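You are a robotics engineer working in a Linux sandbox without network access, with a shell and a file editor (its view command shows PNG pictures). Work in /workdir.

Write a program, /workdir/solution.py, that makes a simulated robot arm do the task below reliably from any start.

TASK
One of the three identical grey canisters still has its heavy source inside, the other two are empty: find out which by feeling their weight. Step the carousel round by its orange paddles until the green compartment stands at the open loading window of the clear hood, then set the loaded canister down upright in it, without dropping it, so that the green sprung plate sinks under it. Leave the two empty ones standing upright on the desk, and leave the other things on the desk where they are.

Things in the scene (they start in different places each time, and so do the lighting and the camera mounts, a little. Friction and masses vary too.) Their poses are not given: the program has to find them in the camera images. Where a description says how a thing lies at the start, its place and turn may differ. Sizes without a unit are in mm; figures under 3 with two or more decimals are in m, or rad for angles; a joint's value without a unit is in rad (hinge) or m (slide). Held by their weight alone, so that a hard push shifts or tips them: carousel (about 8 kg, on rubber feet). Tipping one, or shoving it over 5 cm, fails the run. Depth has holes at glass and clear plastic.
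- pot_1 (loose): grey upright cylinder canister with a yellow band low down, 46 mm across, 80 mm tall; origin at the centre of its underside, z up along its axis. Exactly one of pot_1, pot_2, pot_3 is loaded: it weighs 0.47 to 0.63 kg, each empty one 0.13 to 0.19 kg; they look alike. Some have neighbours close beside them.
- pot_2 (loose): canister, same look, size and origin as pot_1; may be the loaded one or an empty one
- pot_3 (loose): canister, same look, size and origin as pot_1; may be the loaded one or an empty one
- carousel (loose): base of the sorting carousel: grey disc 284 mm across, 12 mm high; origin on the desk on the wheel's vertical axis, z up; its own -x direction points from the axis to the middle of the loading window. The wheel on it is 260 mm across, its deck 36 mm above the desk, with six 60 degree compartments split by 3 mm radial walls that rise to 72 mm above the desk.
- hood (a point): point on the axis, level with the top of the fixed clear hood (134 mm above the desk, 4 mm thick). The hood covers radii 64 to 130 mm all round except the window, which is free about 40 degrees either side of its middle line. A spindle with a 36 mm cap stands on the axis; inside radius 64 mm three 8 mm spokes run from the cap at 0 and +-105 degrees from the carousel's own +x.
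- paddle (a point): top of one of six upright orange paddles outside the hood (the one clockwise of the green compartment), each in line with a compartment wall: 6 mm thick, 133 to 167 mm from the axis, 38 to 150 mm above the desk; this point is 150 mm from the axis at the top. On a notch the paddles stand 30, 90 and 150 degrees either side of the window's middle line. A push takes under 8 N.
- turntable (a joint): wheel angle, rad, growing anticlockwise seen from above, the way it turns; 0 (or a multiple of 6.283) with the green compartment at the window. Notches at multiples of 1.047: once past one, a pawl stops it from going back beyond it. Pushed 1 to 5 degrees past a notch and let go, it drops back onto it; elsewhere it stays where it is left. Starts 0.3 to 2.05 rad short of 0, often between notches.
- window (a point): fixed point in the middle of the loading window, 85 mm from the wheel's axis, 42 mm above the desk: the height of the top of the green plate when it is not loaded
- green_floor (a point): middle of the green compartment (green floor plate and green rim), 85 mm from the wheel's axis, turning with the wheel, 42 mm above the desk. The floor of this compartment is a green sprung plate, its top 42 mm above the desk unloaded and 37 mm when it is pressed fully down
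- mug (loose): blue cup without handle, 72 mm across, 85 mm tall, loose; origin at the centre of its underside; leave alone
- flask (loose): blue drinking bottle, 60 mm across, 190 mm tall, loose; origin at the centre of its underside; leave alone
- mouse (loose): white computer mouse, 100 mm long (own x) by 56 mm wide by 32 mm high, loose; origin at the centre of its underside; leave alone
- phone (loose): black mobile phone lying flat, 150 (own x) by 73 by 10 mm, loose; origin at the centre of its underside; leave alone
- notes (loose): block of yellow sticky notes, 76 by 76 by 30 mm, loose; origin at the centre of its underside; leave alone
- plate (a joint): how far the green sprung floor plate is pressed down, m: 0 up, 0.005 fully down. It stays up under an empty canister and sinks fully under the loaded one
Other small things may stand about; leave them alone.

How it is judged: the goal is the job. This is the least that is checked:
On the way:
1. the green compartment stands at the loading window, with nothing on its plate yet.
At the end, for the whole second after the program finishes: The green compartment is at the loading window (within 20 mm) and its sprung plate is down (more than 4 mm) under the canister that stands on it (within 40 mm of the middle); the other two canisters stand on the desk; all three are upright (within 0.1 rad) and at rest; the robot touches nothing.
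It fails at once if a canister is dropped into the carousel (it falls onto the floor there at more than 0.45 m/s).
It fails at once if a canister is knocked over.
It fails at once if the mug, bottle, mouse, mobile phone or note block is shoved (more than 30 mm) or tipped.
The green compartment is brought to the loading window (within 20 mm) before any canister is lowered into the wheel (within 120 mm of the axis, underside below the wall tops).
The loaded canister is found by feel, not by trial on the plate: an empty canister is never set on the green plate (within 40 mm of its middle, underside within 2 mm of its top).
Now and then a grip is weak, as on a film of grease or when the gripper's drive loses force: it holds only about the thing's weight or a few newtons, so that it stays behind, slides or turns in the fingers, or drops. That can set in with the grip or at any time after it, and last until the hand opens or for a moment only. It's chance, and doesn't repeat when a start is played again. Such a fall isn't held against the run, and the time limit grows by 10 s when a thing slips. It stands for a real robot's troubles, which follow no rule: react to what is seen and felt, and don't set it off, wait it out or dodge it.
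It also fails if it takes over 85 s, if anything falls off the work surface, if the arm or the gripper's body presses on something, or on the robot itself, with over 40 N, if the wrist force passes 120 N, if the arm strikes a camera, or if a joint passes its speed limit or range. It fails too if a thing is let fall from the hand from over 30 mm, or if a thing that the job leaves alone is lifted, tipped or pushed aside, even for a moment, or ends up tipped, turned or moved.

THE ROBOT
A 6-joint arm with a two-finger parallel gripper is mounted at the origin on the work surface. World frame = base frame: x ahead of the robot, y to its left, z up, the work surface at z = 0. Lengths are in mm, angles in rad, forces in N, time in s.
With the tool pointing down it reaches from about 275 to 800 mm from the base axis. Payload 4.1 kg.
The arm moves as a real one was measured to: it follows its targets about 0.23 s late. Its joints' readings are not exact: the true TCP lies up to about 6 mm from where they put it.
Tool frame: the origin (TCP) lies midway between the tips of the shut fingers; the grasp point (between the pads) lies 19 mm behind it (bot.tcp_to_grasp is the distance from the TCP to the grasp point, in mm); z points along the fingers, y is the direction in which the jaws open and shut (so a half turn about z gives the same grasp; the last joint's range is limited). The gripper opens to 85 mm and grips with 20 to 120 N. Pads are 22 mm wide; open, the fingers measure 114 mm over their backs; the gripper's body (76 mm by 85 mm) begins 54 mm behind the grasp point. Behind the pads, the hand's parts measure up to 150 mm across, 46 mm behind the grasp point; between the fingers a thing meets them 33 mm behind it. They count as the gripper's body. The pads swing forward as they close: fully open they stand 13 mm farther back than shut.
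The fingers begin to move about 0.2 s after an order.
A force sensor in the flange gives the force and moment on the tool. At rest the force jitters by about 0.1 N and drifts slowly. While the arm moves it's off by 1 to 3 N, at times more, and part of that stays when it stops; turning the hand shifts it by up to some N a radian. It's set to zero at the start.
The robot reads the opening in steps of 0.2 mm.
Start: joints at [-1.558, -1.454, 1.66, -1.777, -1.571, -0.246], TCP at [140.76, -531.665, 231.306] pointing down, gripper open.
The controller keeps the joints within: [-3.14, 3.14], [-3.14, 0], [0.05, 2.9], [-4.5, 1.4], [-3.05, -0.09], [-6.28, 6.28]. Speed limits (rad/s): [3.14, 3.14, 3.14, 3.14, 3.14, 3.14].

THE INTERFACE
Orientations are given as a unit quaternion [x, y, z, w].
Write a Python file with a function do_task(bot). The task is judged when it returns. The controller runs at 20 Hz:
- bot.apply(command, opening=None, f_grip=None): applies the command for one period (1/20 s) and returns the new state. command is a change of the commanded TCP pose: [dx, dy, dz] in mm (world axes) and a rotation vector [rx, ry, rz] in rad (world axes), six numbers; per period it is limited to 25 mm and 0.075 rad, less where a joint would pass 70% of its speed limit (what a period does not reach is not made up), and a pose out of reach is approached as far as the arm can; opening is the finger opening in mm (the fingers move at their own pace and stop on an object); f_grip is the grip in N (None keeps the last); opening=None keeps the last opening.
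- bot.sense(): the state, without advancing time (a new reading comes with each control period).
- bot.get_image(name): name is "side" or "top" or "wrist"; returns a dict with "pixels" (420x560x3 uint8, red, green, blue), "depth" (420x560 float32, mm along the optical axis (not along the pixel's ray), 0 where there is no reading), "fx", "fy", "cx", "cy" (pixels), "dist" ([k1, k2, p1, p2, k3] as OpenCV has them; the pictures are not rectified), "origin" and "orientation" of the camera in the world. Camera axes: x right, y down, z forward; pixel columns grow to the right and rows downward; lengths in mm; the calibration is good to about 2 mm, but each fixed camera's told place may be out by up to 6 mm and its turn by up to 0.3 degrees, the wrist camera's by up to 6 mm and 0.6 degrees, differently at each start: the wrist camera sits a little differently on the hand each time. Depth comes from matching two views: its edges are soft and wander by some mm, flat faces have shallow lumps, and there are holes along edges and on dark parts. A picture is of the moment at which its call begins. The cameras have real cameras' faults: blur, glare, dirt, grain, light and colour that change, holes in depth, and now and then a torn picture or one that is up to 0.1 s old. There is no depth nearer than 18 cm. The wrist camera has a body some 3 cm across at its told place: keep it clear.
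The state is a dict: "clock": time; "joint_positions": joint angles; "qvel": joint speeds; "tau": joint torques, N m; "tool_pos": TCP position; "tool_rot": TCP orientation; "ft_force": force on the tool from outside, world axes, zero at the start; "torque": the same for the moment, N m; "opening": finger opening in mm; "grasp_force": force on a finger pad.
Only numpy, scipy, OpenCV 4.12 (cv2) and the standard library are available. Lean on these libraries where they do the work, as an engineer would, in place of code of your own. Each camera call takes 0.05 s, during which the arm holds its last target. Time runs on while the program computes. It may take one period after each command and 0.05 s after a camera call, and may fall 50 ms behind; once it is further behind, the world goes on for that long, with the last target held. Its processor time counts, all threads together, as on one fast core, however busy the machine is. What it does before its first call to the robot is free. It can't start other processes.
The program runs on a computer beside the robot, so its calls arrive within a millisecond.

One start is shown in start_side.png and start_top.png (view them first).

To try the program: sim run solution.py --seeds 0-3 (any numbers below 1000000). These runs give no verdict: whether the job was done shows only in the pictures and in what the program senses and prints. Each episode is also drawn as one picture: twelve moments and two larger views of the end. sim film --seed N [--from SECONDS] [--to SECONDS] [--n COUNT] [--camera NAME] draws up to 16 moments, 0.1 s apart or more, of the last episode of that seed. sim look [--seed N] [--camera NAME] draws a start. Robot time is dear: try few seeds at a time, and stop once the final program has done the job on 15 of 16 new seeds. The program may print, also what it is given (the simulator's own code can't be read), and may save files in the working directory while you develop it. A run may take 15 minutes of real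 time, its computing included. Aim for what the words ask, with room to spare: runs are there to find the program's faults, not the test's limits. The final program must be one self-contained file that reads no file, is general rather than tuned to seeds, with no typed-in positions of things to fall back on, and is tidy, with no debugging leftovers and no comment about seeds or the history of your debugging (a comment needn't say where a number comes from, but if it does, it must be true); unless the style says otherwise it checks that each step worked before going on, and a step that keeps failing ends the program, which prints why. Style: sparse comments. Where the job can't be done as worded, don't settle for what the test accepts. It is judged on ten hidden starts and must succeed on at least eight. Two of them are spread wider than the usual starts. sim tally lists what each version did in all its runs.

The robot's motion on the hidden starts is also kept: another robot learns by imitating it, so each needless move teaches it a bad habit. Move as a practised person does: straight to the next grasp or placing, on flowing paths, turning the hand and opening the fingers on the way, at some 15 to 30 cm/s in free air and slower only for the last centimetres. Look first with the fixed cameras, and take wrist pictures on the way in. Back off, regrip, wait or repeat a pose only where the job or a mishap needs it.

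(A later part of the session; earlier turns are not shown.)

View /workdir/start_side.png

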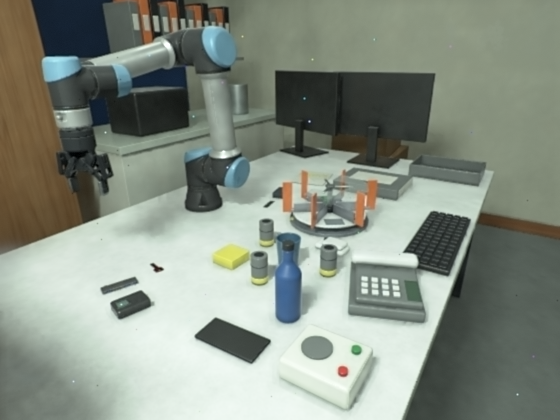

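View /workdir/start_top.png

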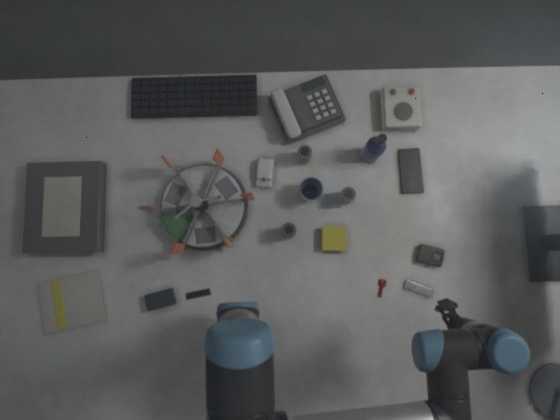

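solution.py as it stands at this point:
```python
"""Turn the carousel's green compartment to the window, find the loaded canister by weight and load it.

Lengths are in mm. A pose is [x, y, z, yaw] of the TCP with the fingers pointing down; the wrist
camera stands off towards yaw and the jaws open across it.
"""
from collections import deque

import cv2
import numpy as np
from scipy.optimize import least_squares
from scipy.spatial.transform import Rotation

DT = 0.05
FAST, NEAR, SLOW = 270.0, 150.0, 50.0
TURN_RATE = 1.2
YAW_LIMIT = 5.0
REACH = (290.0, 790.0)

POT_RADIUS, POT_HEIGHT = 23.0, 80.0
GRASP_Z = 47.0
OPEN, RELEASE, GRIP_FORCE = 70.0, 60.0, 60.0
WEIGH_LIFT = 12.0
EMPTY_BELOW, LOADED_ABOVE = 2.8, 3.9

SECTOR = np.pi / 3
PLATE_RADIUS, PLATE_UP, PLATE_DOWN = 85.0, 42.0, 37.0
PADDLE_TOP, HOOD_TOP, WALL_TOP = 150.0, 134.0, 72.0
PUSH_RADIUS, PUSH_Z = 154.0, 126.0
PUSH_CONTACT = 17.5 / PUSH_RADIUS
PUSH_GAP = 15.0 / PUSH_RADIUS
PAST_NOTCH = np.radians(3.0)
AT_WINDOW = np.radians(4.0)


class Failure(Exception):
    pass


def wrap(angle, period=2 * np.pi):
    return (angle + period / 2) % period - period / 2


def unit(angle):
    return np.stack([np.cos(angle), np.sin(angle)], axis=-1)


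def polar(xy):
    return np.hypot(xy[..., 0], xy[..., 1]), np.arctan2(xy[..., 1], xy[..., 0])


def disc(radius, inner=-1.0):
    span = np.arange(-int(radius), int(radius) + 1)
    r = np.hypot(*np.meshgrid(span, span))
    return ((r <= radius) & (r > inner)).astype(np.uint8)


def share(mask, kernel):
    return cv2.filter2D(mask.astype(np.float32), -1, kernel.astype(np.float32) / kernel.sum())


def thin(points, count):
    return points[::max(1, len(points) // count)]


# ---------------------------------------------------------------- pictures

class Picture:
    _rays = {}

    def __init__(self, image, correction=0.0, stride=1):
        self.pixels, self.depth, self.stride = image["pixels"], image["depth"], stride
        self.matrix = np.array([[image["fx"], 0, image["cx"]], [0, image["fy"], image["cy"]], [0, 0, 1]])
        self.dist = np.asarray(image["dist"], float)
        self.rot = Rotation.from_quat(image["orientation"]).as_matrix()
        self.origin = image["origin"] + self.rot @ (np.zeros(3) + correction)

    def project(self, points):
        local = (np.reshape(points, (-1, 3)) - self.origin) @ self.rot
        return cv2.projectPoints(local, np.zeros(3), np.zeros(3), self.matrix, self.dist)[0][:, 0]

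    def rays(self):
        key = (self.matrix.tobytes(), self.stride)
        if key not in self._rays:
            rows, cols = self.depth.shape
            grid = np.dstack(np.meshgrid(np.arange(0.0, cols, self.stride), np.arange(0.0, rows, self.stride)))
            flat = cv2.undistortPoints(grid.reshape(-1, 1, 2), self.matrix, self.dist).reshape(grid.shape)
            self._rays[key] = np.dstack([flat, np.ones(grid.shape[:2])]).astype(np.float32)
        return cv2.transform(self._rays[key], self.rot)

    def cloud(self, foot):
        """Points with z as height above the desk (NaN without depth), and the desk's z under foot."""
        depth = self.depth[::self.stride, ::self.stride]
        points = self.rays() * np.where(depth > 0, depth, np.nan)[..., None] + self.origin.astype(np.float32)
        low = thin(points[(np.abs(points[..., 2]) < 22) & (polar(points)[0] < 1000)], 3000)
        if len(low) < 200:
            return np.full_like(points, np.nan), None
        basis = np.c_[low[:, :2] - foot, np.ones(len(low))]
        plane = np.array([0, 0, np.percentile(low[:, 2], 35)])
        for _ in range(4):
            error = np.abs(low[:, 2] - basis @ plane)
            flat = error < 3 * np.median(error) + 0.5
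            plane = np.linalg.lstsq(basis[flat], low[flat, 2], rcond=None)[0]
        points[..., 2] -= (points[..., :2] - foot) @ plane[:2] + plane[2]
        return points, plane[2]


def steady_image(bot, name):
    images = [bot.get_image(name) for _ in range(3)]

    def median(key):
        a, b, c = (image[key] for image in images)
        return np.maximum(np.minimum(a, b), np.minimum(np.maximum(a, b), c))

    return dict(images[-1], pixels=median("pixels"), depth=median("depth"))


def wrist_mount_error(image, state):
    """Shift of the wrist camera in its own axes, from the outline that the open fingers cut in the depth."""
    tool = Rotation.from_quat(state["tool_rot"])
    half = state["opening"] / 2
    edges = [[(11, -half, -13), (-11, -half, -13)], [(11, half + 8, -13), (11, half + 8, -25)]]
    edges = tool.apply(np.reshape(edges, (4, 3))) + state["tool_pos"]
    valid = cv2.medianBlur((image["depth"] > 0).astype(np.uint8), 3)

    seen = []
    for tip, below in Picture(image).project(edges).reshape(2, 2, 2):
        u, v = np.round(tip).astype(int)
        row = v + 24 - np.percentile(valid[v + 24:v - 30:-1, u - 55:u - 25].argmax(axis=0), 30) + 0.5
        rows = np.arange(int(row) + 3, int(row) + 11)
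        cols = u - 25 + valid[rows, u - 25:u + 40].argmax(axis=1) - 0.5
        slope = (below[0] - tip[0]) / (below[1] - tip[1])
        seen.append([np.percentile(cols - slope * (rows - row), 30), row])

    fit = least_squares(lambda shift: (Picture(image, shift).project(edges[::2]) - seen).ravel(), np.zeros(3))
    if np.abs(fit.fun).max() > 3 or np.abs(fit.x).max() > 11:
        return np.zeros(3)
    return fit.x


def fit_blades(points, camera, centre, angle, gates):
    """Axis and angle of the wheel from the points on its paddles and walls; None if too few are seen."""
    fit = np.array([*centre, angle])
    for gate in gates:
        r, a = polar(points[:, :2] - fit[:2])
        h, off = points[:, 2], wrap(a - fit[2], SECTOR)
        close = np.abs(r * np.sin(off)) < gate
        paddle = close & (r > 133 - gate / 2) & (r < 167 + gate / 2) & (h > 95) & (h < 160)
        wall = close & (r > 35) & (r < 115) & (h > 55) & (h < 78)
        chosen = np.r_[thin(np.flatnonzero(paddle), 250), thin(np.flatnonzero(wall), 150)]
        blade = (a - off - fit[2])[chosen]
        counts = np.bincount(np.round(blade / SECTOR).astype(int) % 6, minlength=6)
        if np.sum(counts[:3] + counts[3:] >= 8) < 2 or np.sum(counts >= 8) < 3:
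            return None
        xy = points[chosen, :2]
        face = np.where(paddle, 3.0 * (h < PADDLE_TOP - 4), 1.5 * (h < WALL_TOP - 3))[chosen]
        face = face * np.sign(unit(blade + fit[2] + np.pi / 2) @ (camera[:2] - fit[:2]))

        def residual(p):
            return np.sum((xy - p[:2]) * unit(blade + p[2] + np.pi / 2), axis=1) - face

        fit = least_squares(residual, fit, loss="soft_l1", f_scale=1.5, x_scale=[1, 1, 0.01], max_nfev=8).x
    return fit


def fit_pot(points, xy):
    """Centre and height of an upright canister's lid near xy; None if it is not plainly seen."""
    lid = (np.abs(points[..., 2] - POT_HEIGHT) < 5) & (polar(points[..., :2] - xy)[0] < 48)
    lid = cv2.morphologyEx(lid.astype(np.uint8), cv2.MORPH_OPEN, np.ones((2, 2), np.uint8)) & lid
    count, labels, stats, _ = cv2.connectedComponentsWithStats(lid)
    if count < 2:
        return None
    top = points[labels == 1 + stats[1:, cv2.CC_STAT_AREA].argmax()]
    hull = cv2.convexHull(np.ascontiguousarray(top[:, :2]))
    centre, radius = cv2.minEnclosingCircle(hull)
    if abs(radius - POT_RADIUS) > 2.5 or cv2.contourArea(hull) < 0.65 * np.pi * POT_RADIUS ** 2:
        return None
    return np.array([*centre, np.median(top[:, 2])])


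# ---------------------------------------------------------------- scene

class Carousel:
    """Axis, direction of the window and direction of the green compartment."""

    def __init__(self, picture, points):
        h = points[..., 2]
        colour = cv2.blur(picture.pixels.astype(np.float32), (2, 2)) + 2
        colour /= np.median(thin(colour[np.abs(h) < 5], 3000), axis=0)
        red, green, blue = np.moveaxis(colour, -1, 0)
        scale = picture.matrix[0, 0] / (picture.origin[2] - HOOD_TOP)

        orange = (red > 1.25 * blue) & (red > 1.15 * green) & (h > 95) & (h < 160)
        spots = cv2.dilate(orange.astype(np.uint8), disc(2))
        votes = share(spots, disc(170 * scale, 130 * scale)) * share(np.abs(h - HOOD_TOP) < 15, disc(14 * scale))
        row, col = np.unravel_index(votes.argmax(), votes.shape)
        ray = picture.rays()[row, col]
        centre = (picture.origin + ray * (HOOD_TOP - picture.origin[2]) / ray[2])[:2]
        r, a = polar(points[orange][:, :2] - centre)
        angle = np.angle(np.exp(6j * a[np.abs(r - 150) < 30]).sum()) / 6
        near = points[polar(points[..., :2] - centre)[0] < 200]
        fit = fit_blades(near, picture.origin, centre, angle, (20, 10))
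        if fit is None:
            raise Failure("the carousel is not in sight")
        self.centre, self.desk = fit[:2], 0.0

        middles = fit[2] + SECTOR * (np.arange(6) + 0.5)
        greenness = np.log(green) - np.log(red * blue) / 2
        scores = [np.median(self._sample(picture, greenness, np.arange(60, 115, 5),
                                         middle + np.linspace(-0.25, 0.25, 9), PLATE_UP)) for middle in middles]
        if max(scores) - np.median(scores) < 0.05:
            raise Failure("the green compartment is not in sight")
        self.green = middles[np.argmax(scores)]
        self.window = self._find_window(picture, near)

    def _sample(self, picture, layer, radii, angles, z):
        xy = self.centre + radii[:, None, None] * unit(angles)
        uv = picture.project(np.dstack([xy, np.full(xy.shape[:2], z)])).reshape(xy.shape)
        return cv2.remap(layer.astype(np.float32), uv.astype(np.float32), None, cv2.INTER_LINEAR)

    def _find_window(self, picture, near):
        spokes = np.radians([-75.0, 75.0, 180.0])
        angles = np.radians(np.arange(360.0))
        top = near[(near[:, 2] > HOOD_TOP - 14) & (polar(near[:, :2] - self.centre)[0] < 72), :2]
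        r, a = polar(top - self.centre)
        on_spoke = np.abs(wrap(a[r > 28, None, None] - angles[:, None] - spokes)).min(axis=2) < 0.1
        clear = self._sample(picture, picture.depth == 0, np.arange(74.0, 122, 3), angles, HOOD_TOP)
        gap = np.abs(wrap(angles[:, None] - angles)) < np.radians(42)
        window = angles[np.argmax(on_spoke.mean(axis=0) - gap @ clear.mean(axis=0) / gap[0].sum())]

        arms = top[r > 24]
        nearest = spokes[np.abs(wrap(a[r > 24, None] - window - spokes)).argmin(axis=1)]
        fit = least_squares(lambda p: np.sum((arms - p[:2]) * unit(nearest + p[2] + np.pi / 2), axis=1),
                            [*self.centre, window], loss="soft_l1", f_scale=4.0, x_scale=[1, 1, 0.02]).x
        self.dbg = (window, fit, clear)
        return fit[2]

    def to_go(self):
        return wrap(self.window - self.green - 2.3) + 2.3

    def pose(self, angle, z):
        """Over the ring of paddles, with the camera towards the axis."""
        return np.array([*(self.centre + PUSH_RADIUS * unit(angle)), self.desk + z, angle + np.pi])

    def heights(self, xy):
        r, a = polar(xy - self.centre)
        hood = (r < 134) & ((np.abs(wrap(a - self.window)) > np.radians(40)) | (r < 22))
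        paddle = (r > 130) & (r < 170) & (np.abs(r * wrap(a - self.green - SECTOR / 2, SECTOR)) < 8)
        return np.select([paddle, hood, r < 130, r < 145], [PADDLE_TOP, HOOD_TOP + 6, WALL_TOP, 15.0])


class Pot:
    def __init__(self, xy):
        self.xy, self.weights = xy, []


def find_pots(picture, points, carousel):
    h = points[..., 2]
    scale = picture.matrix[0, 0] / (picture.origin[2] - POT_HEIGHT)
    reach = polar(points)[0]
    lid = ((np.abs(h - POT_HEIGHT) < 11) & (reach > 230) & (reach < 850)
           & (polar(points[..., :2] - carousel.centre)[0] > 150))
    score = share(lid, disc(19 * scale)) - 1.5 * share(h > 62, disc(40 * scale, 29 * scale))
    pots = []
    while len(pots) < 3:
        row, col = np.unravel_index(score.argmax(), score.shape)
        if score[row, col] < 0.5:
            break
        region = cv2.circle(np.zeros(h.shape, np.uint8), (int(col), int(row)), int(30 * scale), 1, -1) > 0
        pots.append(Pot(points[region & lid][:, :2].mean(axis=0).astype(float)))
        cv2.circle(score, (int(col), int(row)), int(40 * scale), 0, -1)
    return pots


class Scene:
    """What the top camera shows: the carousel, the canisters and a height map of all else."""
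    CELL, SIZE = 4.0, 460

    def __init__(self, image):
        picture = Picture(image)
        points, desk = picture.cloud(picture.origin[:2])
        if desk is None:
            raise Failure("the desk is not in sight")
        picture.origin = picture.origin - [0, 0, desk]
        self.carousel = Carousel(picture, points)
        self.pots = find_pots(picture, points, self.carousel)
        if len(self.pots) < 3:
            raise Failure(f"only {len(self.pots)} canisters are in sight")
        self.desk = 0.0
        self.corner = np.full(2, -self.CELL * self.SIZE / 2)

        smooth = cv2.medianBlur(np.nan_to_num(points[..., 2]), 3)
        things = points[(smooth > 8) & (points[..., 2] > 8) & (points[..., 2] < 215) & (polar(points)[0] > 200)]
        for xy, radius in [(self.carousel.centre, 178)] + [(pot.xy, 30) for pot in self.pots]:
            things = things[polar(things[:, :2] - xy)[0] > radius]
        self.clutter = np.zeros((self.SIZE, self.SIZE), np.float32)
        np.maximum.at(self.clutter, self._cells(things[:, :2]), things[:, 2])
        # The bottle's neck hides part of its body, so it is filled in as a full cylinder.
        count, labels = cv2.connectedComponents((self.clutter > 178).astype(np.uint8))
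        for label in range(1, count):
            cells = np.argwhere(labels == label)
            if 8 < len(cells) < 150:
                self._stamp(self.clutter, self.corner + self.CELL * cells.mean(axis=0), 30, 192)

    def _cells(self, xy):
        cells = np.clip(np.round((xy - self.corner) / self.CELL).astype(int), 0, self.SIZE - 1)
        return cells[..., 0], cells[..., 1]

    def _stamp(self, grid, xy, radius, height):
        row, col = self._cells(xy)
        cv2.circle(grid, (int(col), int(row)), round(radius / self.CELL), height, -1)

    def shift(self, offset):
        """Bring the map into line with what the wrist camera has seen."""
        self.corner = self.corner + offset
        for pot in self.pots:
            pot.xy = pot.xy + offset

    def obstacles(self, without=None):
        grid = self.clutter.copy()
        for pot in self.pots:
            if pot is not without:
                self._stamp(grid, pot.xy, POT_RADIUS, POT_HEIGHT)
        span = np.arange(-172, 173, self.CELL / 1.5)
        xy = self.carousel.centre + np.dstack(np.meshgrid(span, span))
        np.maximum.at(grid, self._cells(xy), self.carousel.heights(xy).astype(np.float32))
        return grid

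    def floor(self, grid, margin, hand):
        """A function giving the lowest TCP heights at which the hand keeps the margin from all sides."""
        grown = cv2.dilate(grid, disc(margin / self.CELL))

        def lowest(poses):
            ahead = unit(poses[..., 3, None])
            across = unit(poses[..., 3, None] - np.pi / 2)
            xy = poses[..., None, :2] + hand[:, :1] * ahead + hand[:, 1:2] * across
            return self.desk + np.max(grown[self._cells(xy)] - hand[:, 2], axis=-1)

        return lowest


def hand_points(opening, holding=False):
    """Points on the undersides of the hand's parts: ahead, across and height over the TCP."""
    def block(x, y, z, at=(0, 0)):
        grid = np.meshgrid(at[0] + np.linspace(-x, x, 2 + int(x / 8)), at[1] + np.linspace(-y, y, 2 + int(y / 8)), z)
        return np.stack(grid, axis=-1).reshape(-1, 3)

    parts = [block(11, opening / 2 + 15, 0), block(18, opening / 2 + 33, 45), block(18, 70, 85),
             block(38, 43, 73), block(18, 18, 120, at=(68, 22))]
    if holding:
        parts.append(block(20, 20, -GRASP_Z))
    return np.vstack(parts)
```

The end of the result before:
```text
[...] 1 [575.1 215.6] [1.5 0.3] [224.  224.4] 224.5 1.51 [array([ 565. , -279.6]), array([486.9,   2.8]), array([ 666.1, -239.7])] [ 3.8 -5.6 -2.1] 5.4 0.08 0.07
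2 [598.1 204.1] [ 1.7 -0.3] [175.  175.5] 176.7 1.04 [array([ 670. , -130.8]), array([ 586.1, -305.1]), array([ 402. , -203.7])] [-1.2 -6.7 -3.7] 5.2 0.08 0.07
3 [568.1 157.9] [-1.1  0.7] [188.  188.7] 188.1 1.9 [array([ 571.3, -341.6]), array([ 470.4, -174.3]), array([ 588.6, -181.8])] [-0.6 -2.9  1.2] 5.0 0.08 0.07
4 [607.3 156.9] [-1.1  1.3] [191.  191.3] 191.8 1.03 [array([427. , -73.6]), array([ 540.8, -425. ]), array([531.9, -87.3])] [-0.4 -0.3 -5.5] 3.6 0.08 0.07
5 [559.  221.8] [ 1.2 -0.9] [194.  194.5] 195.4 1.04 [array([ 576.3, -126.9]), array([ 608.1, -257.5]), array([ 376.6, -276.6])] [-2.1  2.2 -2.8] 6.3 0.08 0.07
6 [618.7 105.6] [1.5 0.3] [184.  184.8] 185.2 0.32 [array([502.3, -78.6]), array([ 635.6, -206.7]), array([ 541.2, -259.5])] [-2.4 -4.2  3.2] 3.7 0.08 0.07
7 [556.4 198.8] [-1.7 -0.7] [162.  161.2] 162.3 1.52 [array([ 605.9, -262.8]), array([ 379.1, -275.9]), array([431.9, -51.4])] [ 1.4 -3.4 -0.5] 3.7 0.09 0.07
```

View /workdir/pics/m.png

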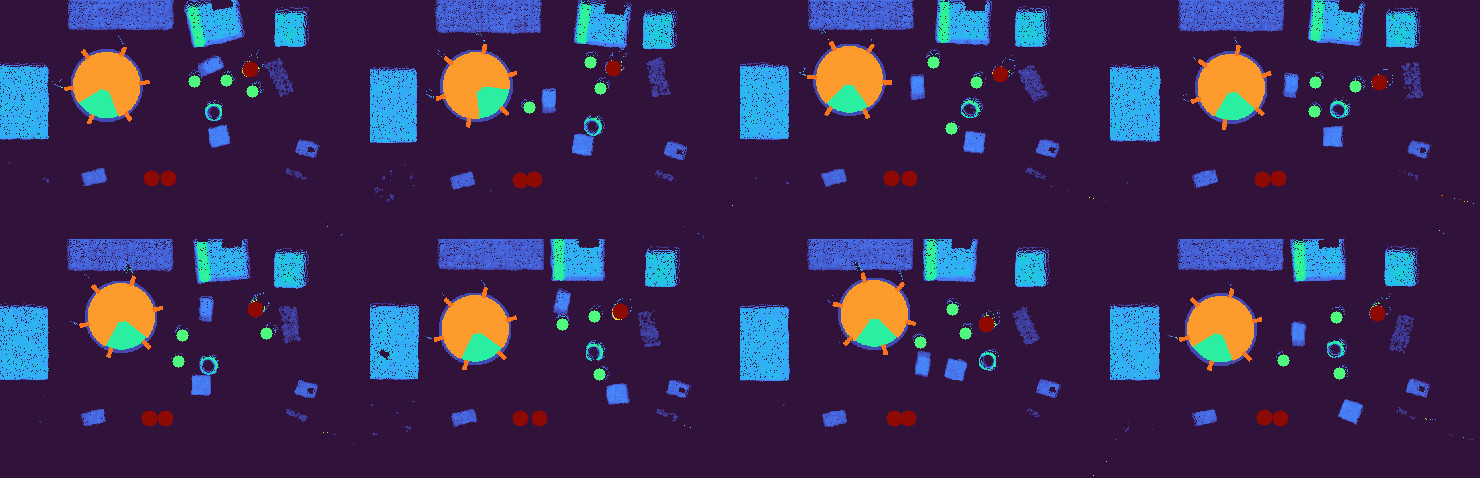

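```bash
cd /workdir; python3 - <<'E'
s=open('solution.py').read()
s=s.replace("(polar(points)[0] > 200)]","(polar(points)[0] > 235)]")
s=s.replace("""        for xy, radius in [(self.carousel.centre, 178)] + [(pot.xy, 30) for pot in self.pots]:
            things = things[polar(things[:, :2] - xy)[0] > radius]
""","""        things = things[polar(things[:, :2] - self.carousel.centre)[0] > 178]
        for pot in self.pots:
            things = things[polar(things[:, :2] - pot.xy)[0] > np.where(things[:, 2] < 68, 46, 31)]
""")
s+='''

# ---------------------------------------------------------------- motion

class Arm:
    """Streams poses through a moving average, so that one move flows into the next."""
    SMOOTHING = 7

    def __init__(self, bot):
        self.bot, self.state = bot, bot.sense()
        self.sent = np.zeros(4)
        self.sent = self.pose
        self.queue = deque([self.sent] * self.SMOOTHING, maxlen=self.SMOOTHING)
        self.history = deque([self.state], maxlen=40)
        self.opening = None

    @property
    def pose(self):
        ahead = Rotation.from_quat(self.state["tool_rot"]).apply([1, 0, 0])
        return np.array([*self.state["tool_pos"], self.sent[3] + wrap(polar(ahead)[1] - self.sent[3])])

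    @property
    def aim(self):
        return self.queue[-1]

    def lift_force(self, count):
        return np.mean([state["ft_force"][2] for state in list(self.history)[-count:]])

    def tick(self, aim=None):
        self.queue.append(self.aim if aim is None else np.array(aim, float))
        step = np.mean(self.queue, axis=0) - self.sent
        step /= max(1, np.linalg.norm(step[:3]) / 24, abs(step[3]) / 0.07)
        self.sent = self.sent + step
        self.state = self.bot.apply([*step[:3], 0, 0, step[3]], opening=self.opening, f_grip=GRIP_FORCE)
        self.history.append(self.state)

    def halt(self):
        self.queue.extend([self.pose] * self.SMOOTHING)
        self.tick()

    def follow(self, path, speed, watch=None):
        """Feed in a path; returns True if watch() cut it short."""
        path = np.vstack([self.aim, path])
        legs = np.diff(path, axis=0)
        times = np.maximum(np.linalg.norm(legs[:, :3], axis=1) / speed, np.abs(legs[:, 3]) / TURN_RATE)
        times = np.r_[0, np.cumsum(times + 1e-6)]
        for t in np.linspace(0, times[-1], 1 + max(1, round(times[-1] / DT)))[1:]:
            self.tick([np.interp(t, times, column) for column in path.T])
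            if watch and watch():
                return True
        return False

    def settle(self, within, watch=None):
        """Let the arm catch up with its aim; returns True if watch() cut that short."""
        for _ in range(30):
            if np.linalg.norm((self.pose - self.aim)[:3]) < within:
                break
            self.tick()
            if watch and watch():
                return True
        return False

    def hold(self, periods):
        for _ in range(periods):
            self.tick()

    def nearest_yaw(self, yaw, period=2 * np.pi):
        yaw = self.aim[3] + wrap(yaw - self.aim[3], period)
        return np.where(np.abs(yaw) > YAW_LIMIT, yaw - np.sign(yaw) * period, yaw)


def arch(along, heights):
    """The lowest heights that clear the given ones without a dip between them."""
    hull = []
    for point in zip(along, heights):
        while len(hull) > 1:
            (s0, z0), (s1, z1) = hull[-2:]
            if (z1 - z0) * (point[0] - s0) > (point[1] - z0) * (s1 - s0):
                break
            hull.pop()
        hull.append(point)
    return np.interp(along, *np.transpose(hull))


def in_reach(poses):
    r = polar(poses)[0]
    return np.all((r > REACH[0]) & (r < REACH[1]), axis=-1)


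# ---------------------------------------------------------------- the job

class Job:
    def __init__(self, bot):
        self.bot = bot
        self.scene = Scene(steady_image(bot, "top"))
        self.carousel = self.scene.carousel
        image = steady_image(bot, "wrist")
        self.arm = Arm(bot)
        self.mount = wrist_mount_error(image, self.arm.state)
        desk = Picture(image, self.mount, 2).cloud(self.arm.pose[:2])[1]
        self.scene.desk = self.carousel.desk = desk or 0.0

    def wrist_picture(self):
        return Picture(self.bot.get_image("wrist"), self.mount, 2)

    def pushed_on(self):
        """Whether the hand has just come down on something."""
        past = [state["ft_force"][2] for state in self.arm.history]
        return past[-1] - np.median(past[-12:]) > 7

    def route(self, goal, without=None):
        """A straight way to a pose, arching over whatever stands in between."""
        share_done = np.linspace(0, 1, 33)
        path = self.arm.aim + share_done[:, None] * (goal - self.arm.aim)
        r, a = polar(path)
        path[:, :2] = np.maximum(r, min(REACH[0], r[0], r[-1]))[:, None] * unit(a)
        heights = self.scene.floor(self.scene.obstacles(without), 28, hand_points(85))(path) + 32
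        heights[[0, -1]] = np.maximum(heights[[0, -1]], path[[0, -1], 2])
        path[:, 2] = arch(share_done, heights)
        return path

    def come_in(self, path, gate, look, watch=None):
        """Travel, then sink to the gate height, taking a wrist picture as soon as look() can use one."""
        arm, seen = self.arm, []

        def glance():
            if not seen and look():
                seen.append(True)
            return watch is not None and watch()

        arm.follow(path, FAST, glance)
        arm.follow([np.r_[path[-1, :2], gate, path[-1, 3]]], NEAR, lambda: glance() or bool(seen))
        for _ in range(20):
            if seen:
                break
            arm.tick()
            glance()
        return bool(seen)

    # The wheel

    def sight_wheel(self):
        picture, wheel = self.wrist_picture(), self.carousel
        points, desk = picture.cloud(self.arm.pose[:2])
        fit = fit_blades(points[points[..., 2] > 55], picture.origin, wheel.centre, wheel.green + SECTOR / 2, (24, 8))
        print("sight wheel", self.arm.state["clock"], None if fit is None else (fit[:2] - wheel.centre, np.degrees(fit[2] - SECTOR / 2 - wheel.green), np.degrees(fit[2] - SECTOR / 2 - wheel.window)), desk)  # DBG
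        if fit is None or np.linalg.norm(fit[:2] - wheel.centre) > 25:
            return False
        wheel.centre, wheel.green, wheel.desk = fit[:2], fit[2] - SECTOR / 2, desk
        return True

    def choose_paddle(self, turn):
        """The paddle, as its angle from the green compartment, that makes for the shortest trip."""
        wheel, arm = self.carousel, self.arm
        floor = self.scene.floor(self.scene.clutter, 20, hand_points(0))
        costs = {}
        for paddle in SECTOR * (np.arange(6) + 0.5):
            start = wheel.green + paddle - np.sign(turn) * (PUSH_CONTACT + PUSH_GAP)
            arc = np.array([wheel.pose(a, PUSH_Z) for a in start + np.linspace(0, turn + np.sign(turn) * PUSH_GAP, 15)])
            if in_reach(arc) and np.all(floor(arc) < arc[:, 2] - 15):
                swing = abs(arm.nearest_yaw(arc[7, 3]) + arc[0, 3] - arc[7, 3] - arm.aim[3])
                costs[paddle] = (max(np.linalg.norm((arc[0] - arm.aim)[:2]) / FAST, swing / TURN_RATE)
                                 + min(np.linalg.norm(arc[-1, :2] - pot.xy) for pot in self.scene.pots) / FAST)
        if not costs:
            raise Failure("no paddle can be reached")
        return min(costs, key=costs.get)

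    def push_wheel(self):
        """One stroke: onwards to just past the notch, or back towards it if the wheel has gone too far."""
        wheel, arm = self.carousel, self.arm
        way = np.sign(wheel.to_go())

        def stroke():
            return min(wheel.to_go() + PAST_NOTCH, 2.3)

        paddle = self.choose_paddle(stroke())
        middle = wheel.green + paddle + stroke() / 2 + np.pi
        paddle += float(arm.nearest_yaw(middle)) - middle

        def touch():
            return wheel.green + paddle - way * PUSH_CONTACT

        hover = wheel.pose(touch() - way * PUSH_GAP, 225)
        arm.opening = 0.0
        if not self.come_in(self.route(hover), wheel.desk + 195,
                            lambda: np.linalg.norm((arm.pose - hover)[:2]) < 60 and self.sight_wheel()):
            raise Failure("the wrist camera cannot make out the wheel")

        first, turn = touch(), stroke()
        behind = first - way * PUSH_GAP
        if arm.follow([wheel.pose(behind, 175), wheel.pose(behind, PUSH_Z)], NEAR, self.pushed_on):
            arm.halt()
            arm.follow([arm.aim + [0, 0, 60, 0]], NEAR)
            return
        arm.hold(2)
        before = arm.state["ft_force"]

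        def jammed():
            return np.linalg.norm(arm.state["ft_force"] - before) > 38

        last = first + turn
        legs = [(behind, first, SLOW), (first, last - way * 0.06, NEAR), (last - way * 0.06, last, SLOW)]
        for start, stop, speed in legs if abs(turn) > 0.06 else [(behind, last, SLOW)]:
            if arm.follow([wheel.pose(a, PUSH_Z) for a in np.linspace(start, stop, 25)], speed, jammed):
                arm.halt()
                last = arm.pose[3] - np.pi
                break
        arm.settle(1.0)
        wheel.green += last - first
        arm.follow([wheel.pose(last - way * 0.08, PUSH_Z + 25), wheel.pose(last - way * 0.08, 215)], FAST)

    def turn_wheel(self):
        """Push until the green compartment is seen at the window; the hand is left rising from the paddle."""
        for _ in range(4):
            self.push_wheel()
            for _ in range(20):
                self.arm.tick()
                if self.arm.pose[2] > self.carousel.desk + 180 and self.sight_wheel():
                    break
            else:
                raise Failure("the wrist camera cannot make out the wheel")
            if abs(self.carousel.to_go()) < AT_WINDOW:
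                return
        raise Failure("the green compartment does not come to the window")

    # The canisters

    def grasp_yaw(self, pot):
        """The yaw with room round the canister that takes the least turning."""
        yaws = self.arm.nearest_yaw(np.radians(np.arange(0, 360, 7.5)))
        poses = np.c_[np.tile([*pot.xy, 0], (len(yaws), 1)), yaws]
        grid, hand = self.scene.obstacles(pot), hand_points(OPEN)
        room = sum(4.0 * (self.scene.floor(grid, margin, hand)(poses) < self.scene.desk + GRASP_Z - 8)
                   for margin in (0, 4, 8, 12, 16, 20, 24))
        effort = np.abs(yaws - self.arm.aim[3]) + 0.4 * np.abs(wrap(yaws - self.carousel.window, np.pi))
        best = np.argmax(room - 2.5 * effort)
        print("yaw", np.degrees(yaws[best]), room[best], room.max())  # DBG
        if room[best] == 0:
            raise Failure("there is no room to grip a canister")
        return yaws[best]

    def sight_pot(self, pot):
        pose = self.arm.pose
        offset = pot.xy - pose[:2]
        if np.linalg.norm(offset) > 70 or offset @ unit(pose[3]) < -14 or pose[2] < self.scene.desk + 120:
            return False
        points, desk = self.wrist_picture().cloud(pot.xy)
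        lid = fit_pot(points, pot.xy)
        print("sight pot", self.arm.state["clock"], offset, pose[2], None if lid is None else lid - [*pot.xy, 0], desk)  # DBG
        if lid is None:
            return False
        self.scene.shift(lid[:2] - pot.xy)
        self.scene.desk = desk
        return True

    def grip(self, pot):
        """Close the fingers on a canister; returns the force reading of the empty hand."""
        arm, scene = self.arm, self.scene
        yaw = self.grasp_yaw(pot)
        path = self.route(np.array([*pot.xy, scene.desk + 155, yaw]))
        arm.opening = OPEN
        if not self.come_in(path, scene.desk + 130, lambda: self.sight_pot(pot)):
            raise Failure("a canister is not where it was seen")
        down = [[*pot.xy, scene.desk + z, yaw] for z in (115, GRASP_Z)]
        if arm.follow(down, NEAR, self.pushed_on) or arm.settle(1.5, self.pushed_on):
            arm.halt()
            raise Failure("hit")
        arm.opening = 0.0
        arm.hold(5)
        tare = arm.lift_force(5)
        for _ in range(15):
            arm.tick()
            if abs(arm.state["opening"] - arm.history[-2]["opening"]) < 0.5 and arm.state["opening"] < OPEN - 8:
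                break
        if abs(arm.state["opening"] - 2 * POT_RADIUS) > 5:
            raise Failure("missed")
        self.held = Hold(self.wrist_picture(), arm.state)
        return tare

    def weigh(self, pot):
        arm = self.arm
        tare = self.grip(pot)
        self.rest = arm.aim
        arm.follow([arm.aim + [0, 0, WEIGH_LIFT, 0]], NEAR)
        arm.settle(1.0)
        arm.hold(4)
        weight = tare - arm.lift_force(5)
        print("weight", arm.state["clock"], weight, self.held.slide(self.wrist_picture()), arm.state["opening"], arm.state["grasp_force"])  # DBG
        return weight

    def let_go(self, opening):
        arm = self.arm
        arm.opening = opening
        for _ in range(20):
            arm.tick()
            if arm.state["opening"] > 2 * POT_RADIUS + 4:
                return
        raise Failure("the fingers do not open")

    def put_back(self):
        self.arm.follow([self.rest], SLOW)
        self.arm.settle(1.5)
        self.let_go(OPEN)

    def carry_path(self, pot, goal):
        """The cheapest of a fan of curves that come in by the window, low and over free desk."""
        start, t = self.arm.aim, np.linspace(0, 1, 41)[:, None]
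        leads = np.vstack([[0, 0], 160 * unit(np.arange(8) * np.pi / 4)])
        curves = np.array([(1 - t) ** 3 * start[:2] + 3 * t * (1 - t) ** 2 * (start[:2] + lead)
                           + 3 * t ** 2 * (1 - t) * (goal[:2] + depth * unit(self.carousel.window + skew)) + t ** 3 * goal[:2]
                           for lead in leads for depth in (0, 200, 300, 400) for skew in (-0.25, 0, 0.25)])
        along = np.cumsum(np.linalg.norm(np.diff(curves, axis=1, prepend=curves[:, :1]), axis=2), axis=1)
        turned = np.minimum(1, 1.25 * along / along[:, -1:])
        paths = np.dstack([curves, np.zeros_like(along), start[3] + turned * (goal[3] - start[3])])
        paths[..., 2] = self.scene.floor(self.scene.obstacles(pot), 16, hand_points(46, True))(paths) + 25
        for path, s in zip(paths, along):
            path[:, 2] = arch(s, path[:, 2])
        cost = along[:, -1] + paths[..., 2].max(axis=1) + 3 * paths[..., 2].mean(axis=1) + 1e4 * ~in_reach(paths)
        return paths[np.argmin(cost)]

    def load(self, pot, weight):
        arm, wheel = self.arm, self.carousel
        spot = wheel.centre + (PLATE_RADIUS + 2) * unit(wheel.green)
        seated = np.array([*spot, wheel.desk + PLATE_DOWN + GRASP_Z, arm.nearest_yaw(wheel.green, np.pi)])
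        ticks = [0]
        def w():
            ticks[0] += 1
            if ticks[0] % 8 == 0:
                print("carry", arm.state["clock"], arm.pose, self.held.slide(self.wrist_picture()), arm.state["opening"], arm.state["grasp_force"])  # DBG
        arm.follow(self.carry_path(pot, seated), FAST, w)
        arm.follow([seated + [0, 0, 14, 0]], NEAR, w)
        arm.follow([seated + [0, 0, 1.5, 0]], 30)
        arm.settle(0.7)
        self.let_go(RELEASE)
        arm.follow([seated + [0, 0, 95, 0]], FAST)
        arm.settle(10)
        lid = fit_pot(self.wrist_picture().cloud(spot)[0], spot)
        print("placed", arm.state["clock"], lid - [*spot, 0])  # DBG
        arm.settle(2)

    def run(self):
        if abs(self.carousel.to_go()) > AT_WINDOW:
            self.turn_wheel()
        left = list(self.scene.pots)
        while left:
            pot = min(left, key=lambda p: np.linalg.norm(p.xy - self.arm.aim[:2]))
            left.remove(pot)
            weight = self.weigh(pot)
            if weight > LOADED_ABOVE:
                return self.load(pot, weight)
            self.put_back()
        raise Failure("none of the canisters feels loaded")


class Hold:
    """Follows the gripped canister's lid in the wrist picture."""

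    def __init__(self, picture, state):
        tool = Rotation.from_quat(state["tool_rot"])
        lid, lower = picture.project(state["tool_pos"] + tool.apply([[0, 0, GRASP_Z - POT_HEIGHT + dz] for dz in (0, 10)]))
        self.per_mm = (lower - lid) / 10
        self.u, self.v = np.round(lid).astype(int)
        self.patch = self._grey(picture)[self.v - 52:self.v + 12, self.u - 42:self.u + 34]

    @staticmethod
    def _grey(picture):
        return cv2.GaussianBlur(np.log(picture.pixels.mean(axis=2, dtype=np.float32) + 4), (0, 0), 1.2)

    def slide(self, picture):
        area = self._grey(picture)[self.v - 52 - 50:self.v + 12 + 8, self.u - 42 - 14:self.u + 34 + 24]
        _, match, _, (u, v) = cv2.minMaxLoc(cv2.matchTemplate(area, self.patch, cv2.TM_CCOEFF_NORMED))
        return round(match, 2), u - 14, v - 50, np.dot([u - 14, v - 50], self.per_mm) / (self.per_mm @ self.per_mm)


def do_task(bot):
    try:
        Job(bot).run()
    except Failure as reason:
        print(f"Stopped: {reason}.")
'''
open('solution.py','w').write(s)
E
cat > mk.sh <<'E'
#!/bin/bash
# builds dev.py = solution + recorder
cat solution.py ${1:-/dev/null} > dev.py
cat >> dev.py <<'X'

import pickle, time, os, traceback
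_task = do_task
class Rec:
    def __init__(s,bot): s.bot=bot; s.log=[]; s.ims=[]; s.tcp_to_grasp=bot.tcp_to_grasp
    def sense(s): return s.bot.sense()
    def apply(s,c,**k):
        r=s.bot.apply(c,**k); s.log.append((r,c,k)); return r
    def get_image(s,n):
        st=s.bot.sense(); r=s.bot.get_image(n); s.ims.append((n,st,r)); return r
def do_task(bot):
    np.set_printoptions(precision=1,suppress=True,linewidth=200,legacy='1.25')
    r=Rec(bot)
    try: _task(r)
    except Exception: print(traceback.format_exc())
    name='data/r%d_%d.pkl'%(time.time(),os.getpid())
    pickle.dump((r.log,r.ims),open(name,'wb')); print('REC',name)
X
E
cat > run.sh <<'E'
#!/bin/bash
./mk.sh $2; sim run dev.py --seeds $1 > out.txt 2>&1
awk '/^seed [0-9]+:/{s=$2; sub(":","",s)} /REC /{print "mv " $2 " data/run" s ".pkl"}' out.txt | bash
grep -v "REC \|printed:" out.txt | sed -E 's/([0-9]\.[0-9]{2})[0-9]+/\1/g'
E
chmod +x *.sh; ./run.sh 0-1
```

```text
seed 0: ran (22.03 s, 0.08 s of it while the program computed)
  peaks (forces smoothed over 0.04 s; joint_speed as a share of its limit): {'wrist_N': 8.98, 'joint_speed': 0.43}
    sight wheel 3.33 (array([-3.1, -0.5]), 0.39, -36.44) 3.42
    sight wheel 6.33 (array([-1.4,  0.3]), -3.22, -0.22) 3.91
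    yaw 60.00 28.0 28.0
    sight pot 7.63 [  7.1 -18.5] 157.07 [ 0.8 -1.1 80.3] 4.39
    weight 10.28 2.53 (1.0, 0, 0, 0.0) 44.6 61.21
    yaw 97.50 28.0 28.0
    sight pot 12.48 [ -0.2 -12. ] 144.94 [-0.9 -0.1 80.2] 4.86
    weight 15.23 5.88 (1.0, 0, 0, 0.0) 44.37 61.73
    carry 15.68 [ 587.3 -255.9   77.4    1.7] (1.0, 0, 0, 0.0) 44.37 61.75
    carry 16.13 [ 543.3 -193.4  127.2    1.9] (0.99, 0, 0, 0.0) 44.37 61.71
    carry 16.58 [ 486.9 -108.9  147.     2.1] (0.98, 0, 0, 0.0) 44.37 61.71
    carry 17.03 [431.3 -17.4 148.    2.3] (0.98, 1, 0, 0.15) 44.37 61.72
    carry 17.48 [382.6  77.7 148.    2.5] (0.97, 0, 0, 0.0) 44.37 61.72
    carry 17.93 [352.9 177.7 148.3   2.7] (0.96, 0, 0, 0.0) 44.37 61.74
    carry 18.38 [396.7 248.8 149.4   2.8] (0.95, 0, 0, 0.0) 44.37 61.76
    Traceback (most recent call last):
      File "/workdir/dev.py", line 745, in do_task
        try: _task(r)
             ~~~~~^^^
      File "/workdir/dev.py", line 729, in do_task
        Job(bot).run()
        ~~~~~~~~~~~~^^
      File "/workdir/dev.py", line 702, in run
        return self.load(pot, weight)
               ~~~~~~~~~^^^^^^^^^^^^^
      File "/workdir/dev.py", line 690, in load
        print("placed", arm.state["clock"], lid - [*spot, 0])  # DBG
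                                            ~~~~^~~~~~~~~~~~
    TypeError: unsupported operand type(s) for -: 'NoneType' and 'list'
    
seed 1: ran (22.74 s, 0.09 s of it while the program computed)
  peaks (forces smoothed over 0.04 s; joint_speed as a share of its limit): {'wrist_N': 29.5, 'joint_speed': 0.48}
    sight wheel 3.29 None 4.57
    sight wheel 3.39 (array([ 9.2, -7.7]), 0.38, -86.01) 4.65
    sight wheel 7.34 (array([0.1, 0.7]), -1.24, 1.75) 6.10
    yaw 59.99 28.0 28.0
    sight pot 8.69 [-15.5  -5.8] 163.46 [10.6 -6.9 80.3] 4.83
    weight 11.39 2.54 (0.99, 0, 0, 0.0) 44.37 61.18
    yaw 142.5 28.0 28.0
    sight pot 14.24 [  3.1 -12.6] 147.75 [-1.2 -1.1 80.4] 5.85
    weight 16.99 5.35 (0.95, 0, 0, 0.0) 44.37 61.91
    carry 17.44 [ 566.8 -275.8   75.5    2.5] (0.94, 0, 0, 0.0) 44.37 61.90
    carry 17.89 [ 528.5 -201.2  108.5    2.9] (0.91, 0, 0, 0.0) 44.37 61.84
    carry 18.34 [ 492.5 -106.5  140.1    3.3] (0.72, -1, 1, -0.82) 44.37 61.77
    carry 18.79 [475.4  -4.9 156.4   3.7] (0.57, 1, 8, -4.71) 44.37 61.76
    carry 19.24 [494.9  95.2 153.5   3.9] (0.63, 2, 8, -4.50) 44.37 61.76
    Traceback (most recent call last):
      File "/workdir/dev.py", line 745, in do_task
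        try: _task(r)
             ~~~~~^^^
      File "/workdir/dev.py", line 729, in do_task
        Job(bot).run()
        ~~~~~~~~~~~~^^
      File "/workdir/dev.py", line 702, in run
        return self.load(pot, weight)
               ~~~~~~~~~^^^^^^^^^^^^^
      File "/workdir/dev.py", line 690, in load
        print("placed", arm.state["clock"], lid - [*spot, 0])  # DBG
                                            ~~~~^~~~~~~~~~~~
    TypeError: unsupported operand type(s) for -: 'NoneType' and 'list'
    
seed 0 drawn, picture: /workdir/pics/film_11_0.png
seed 1 drawn, picture: /workdir/pics/film_11_1.png
2 run
```

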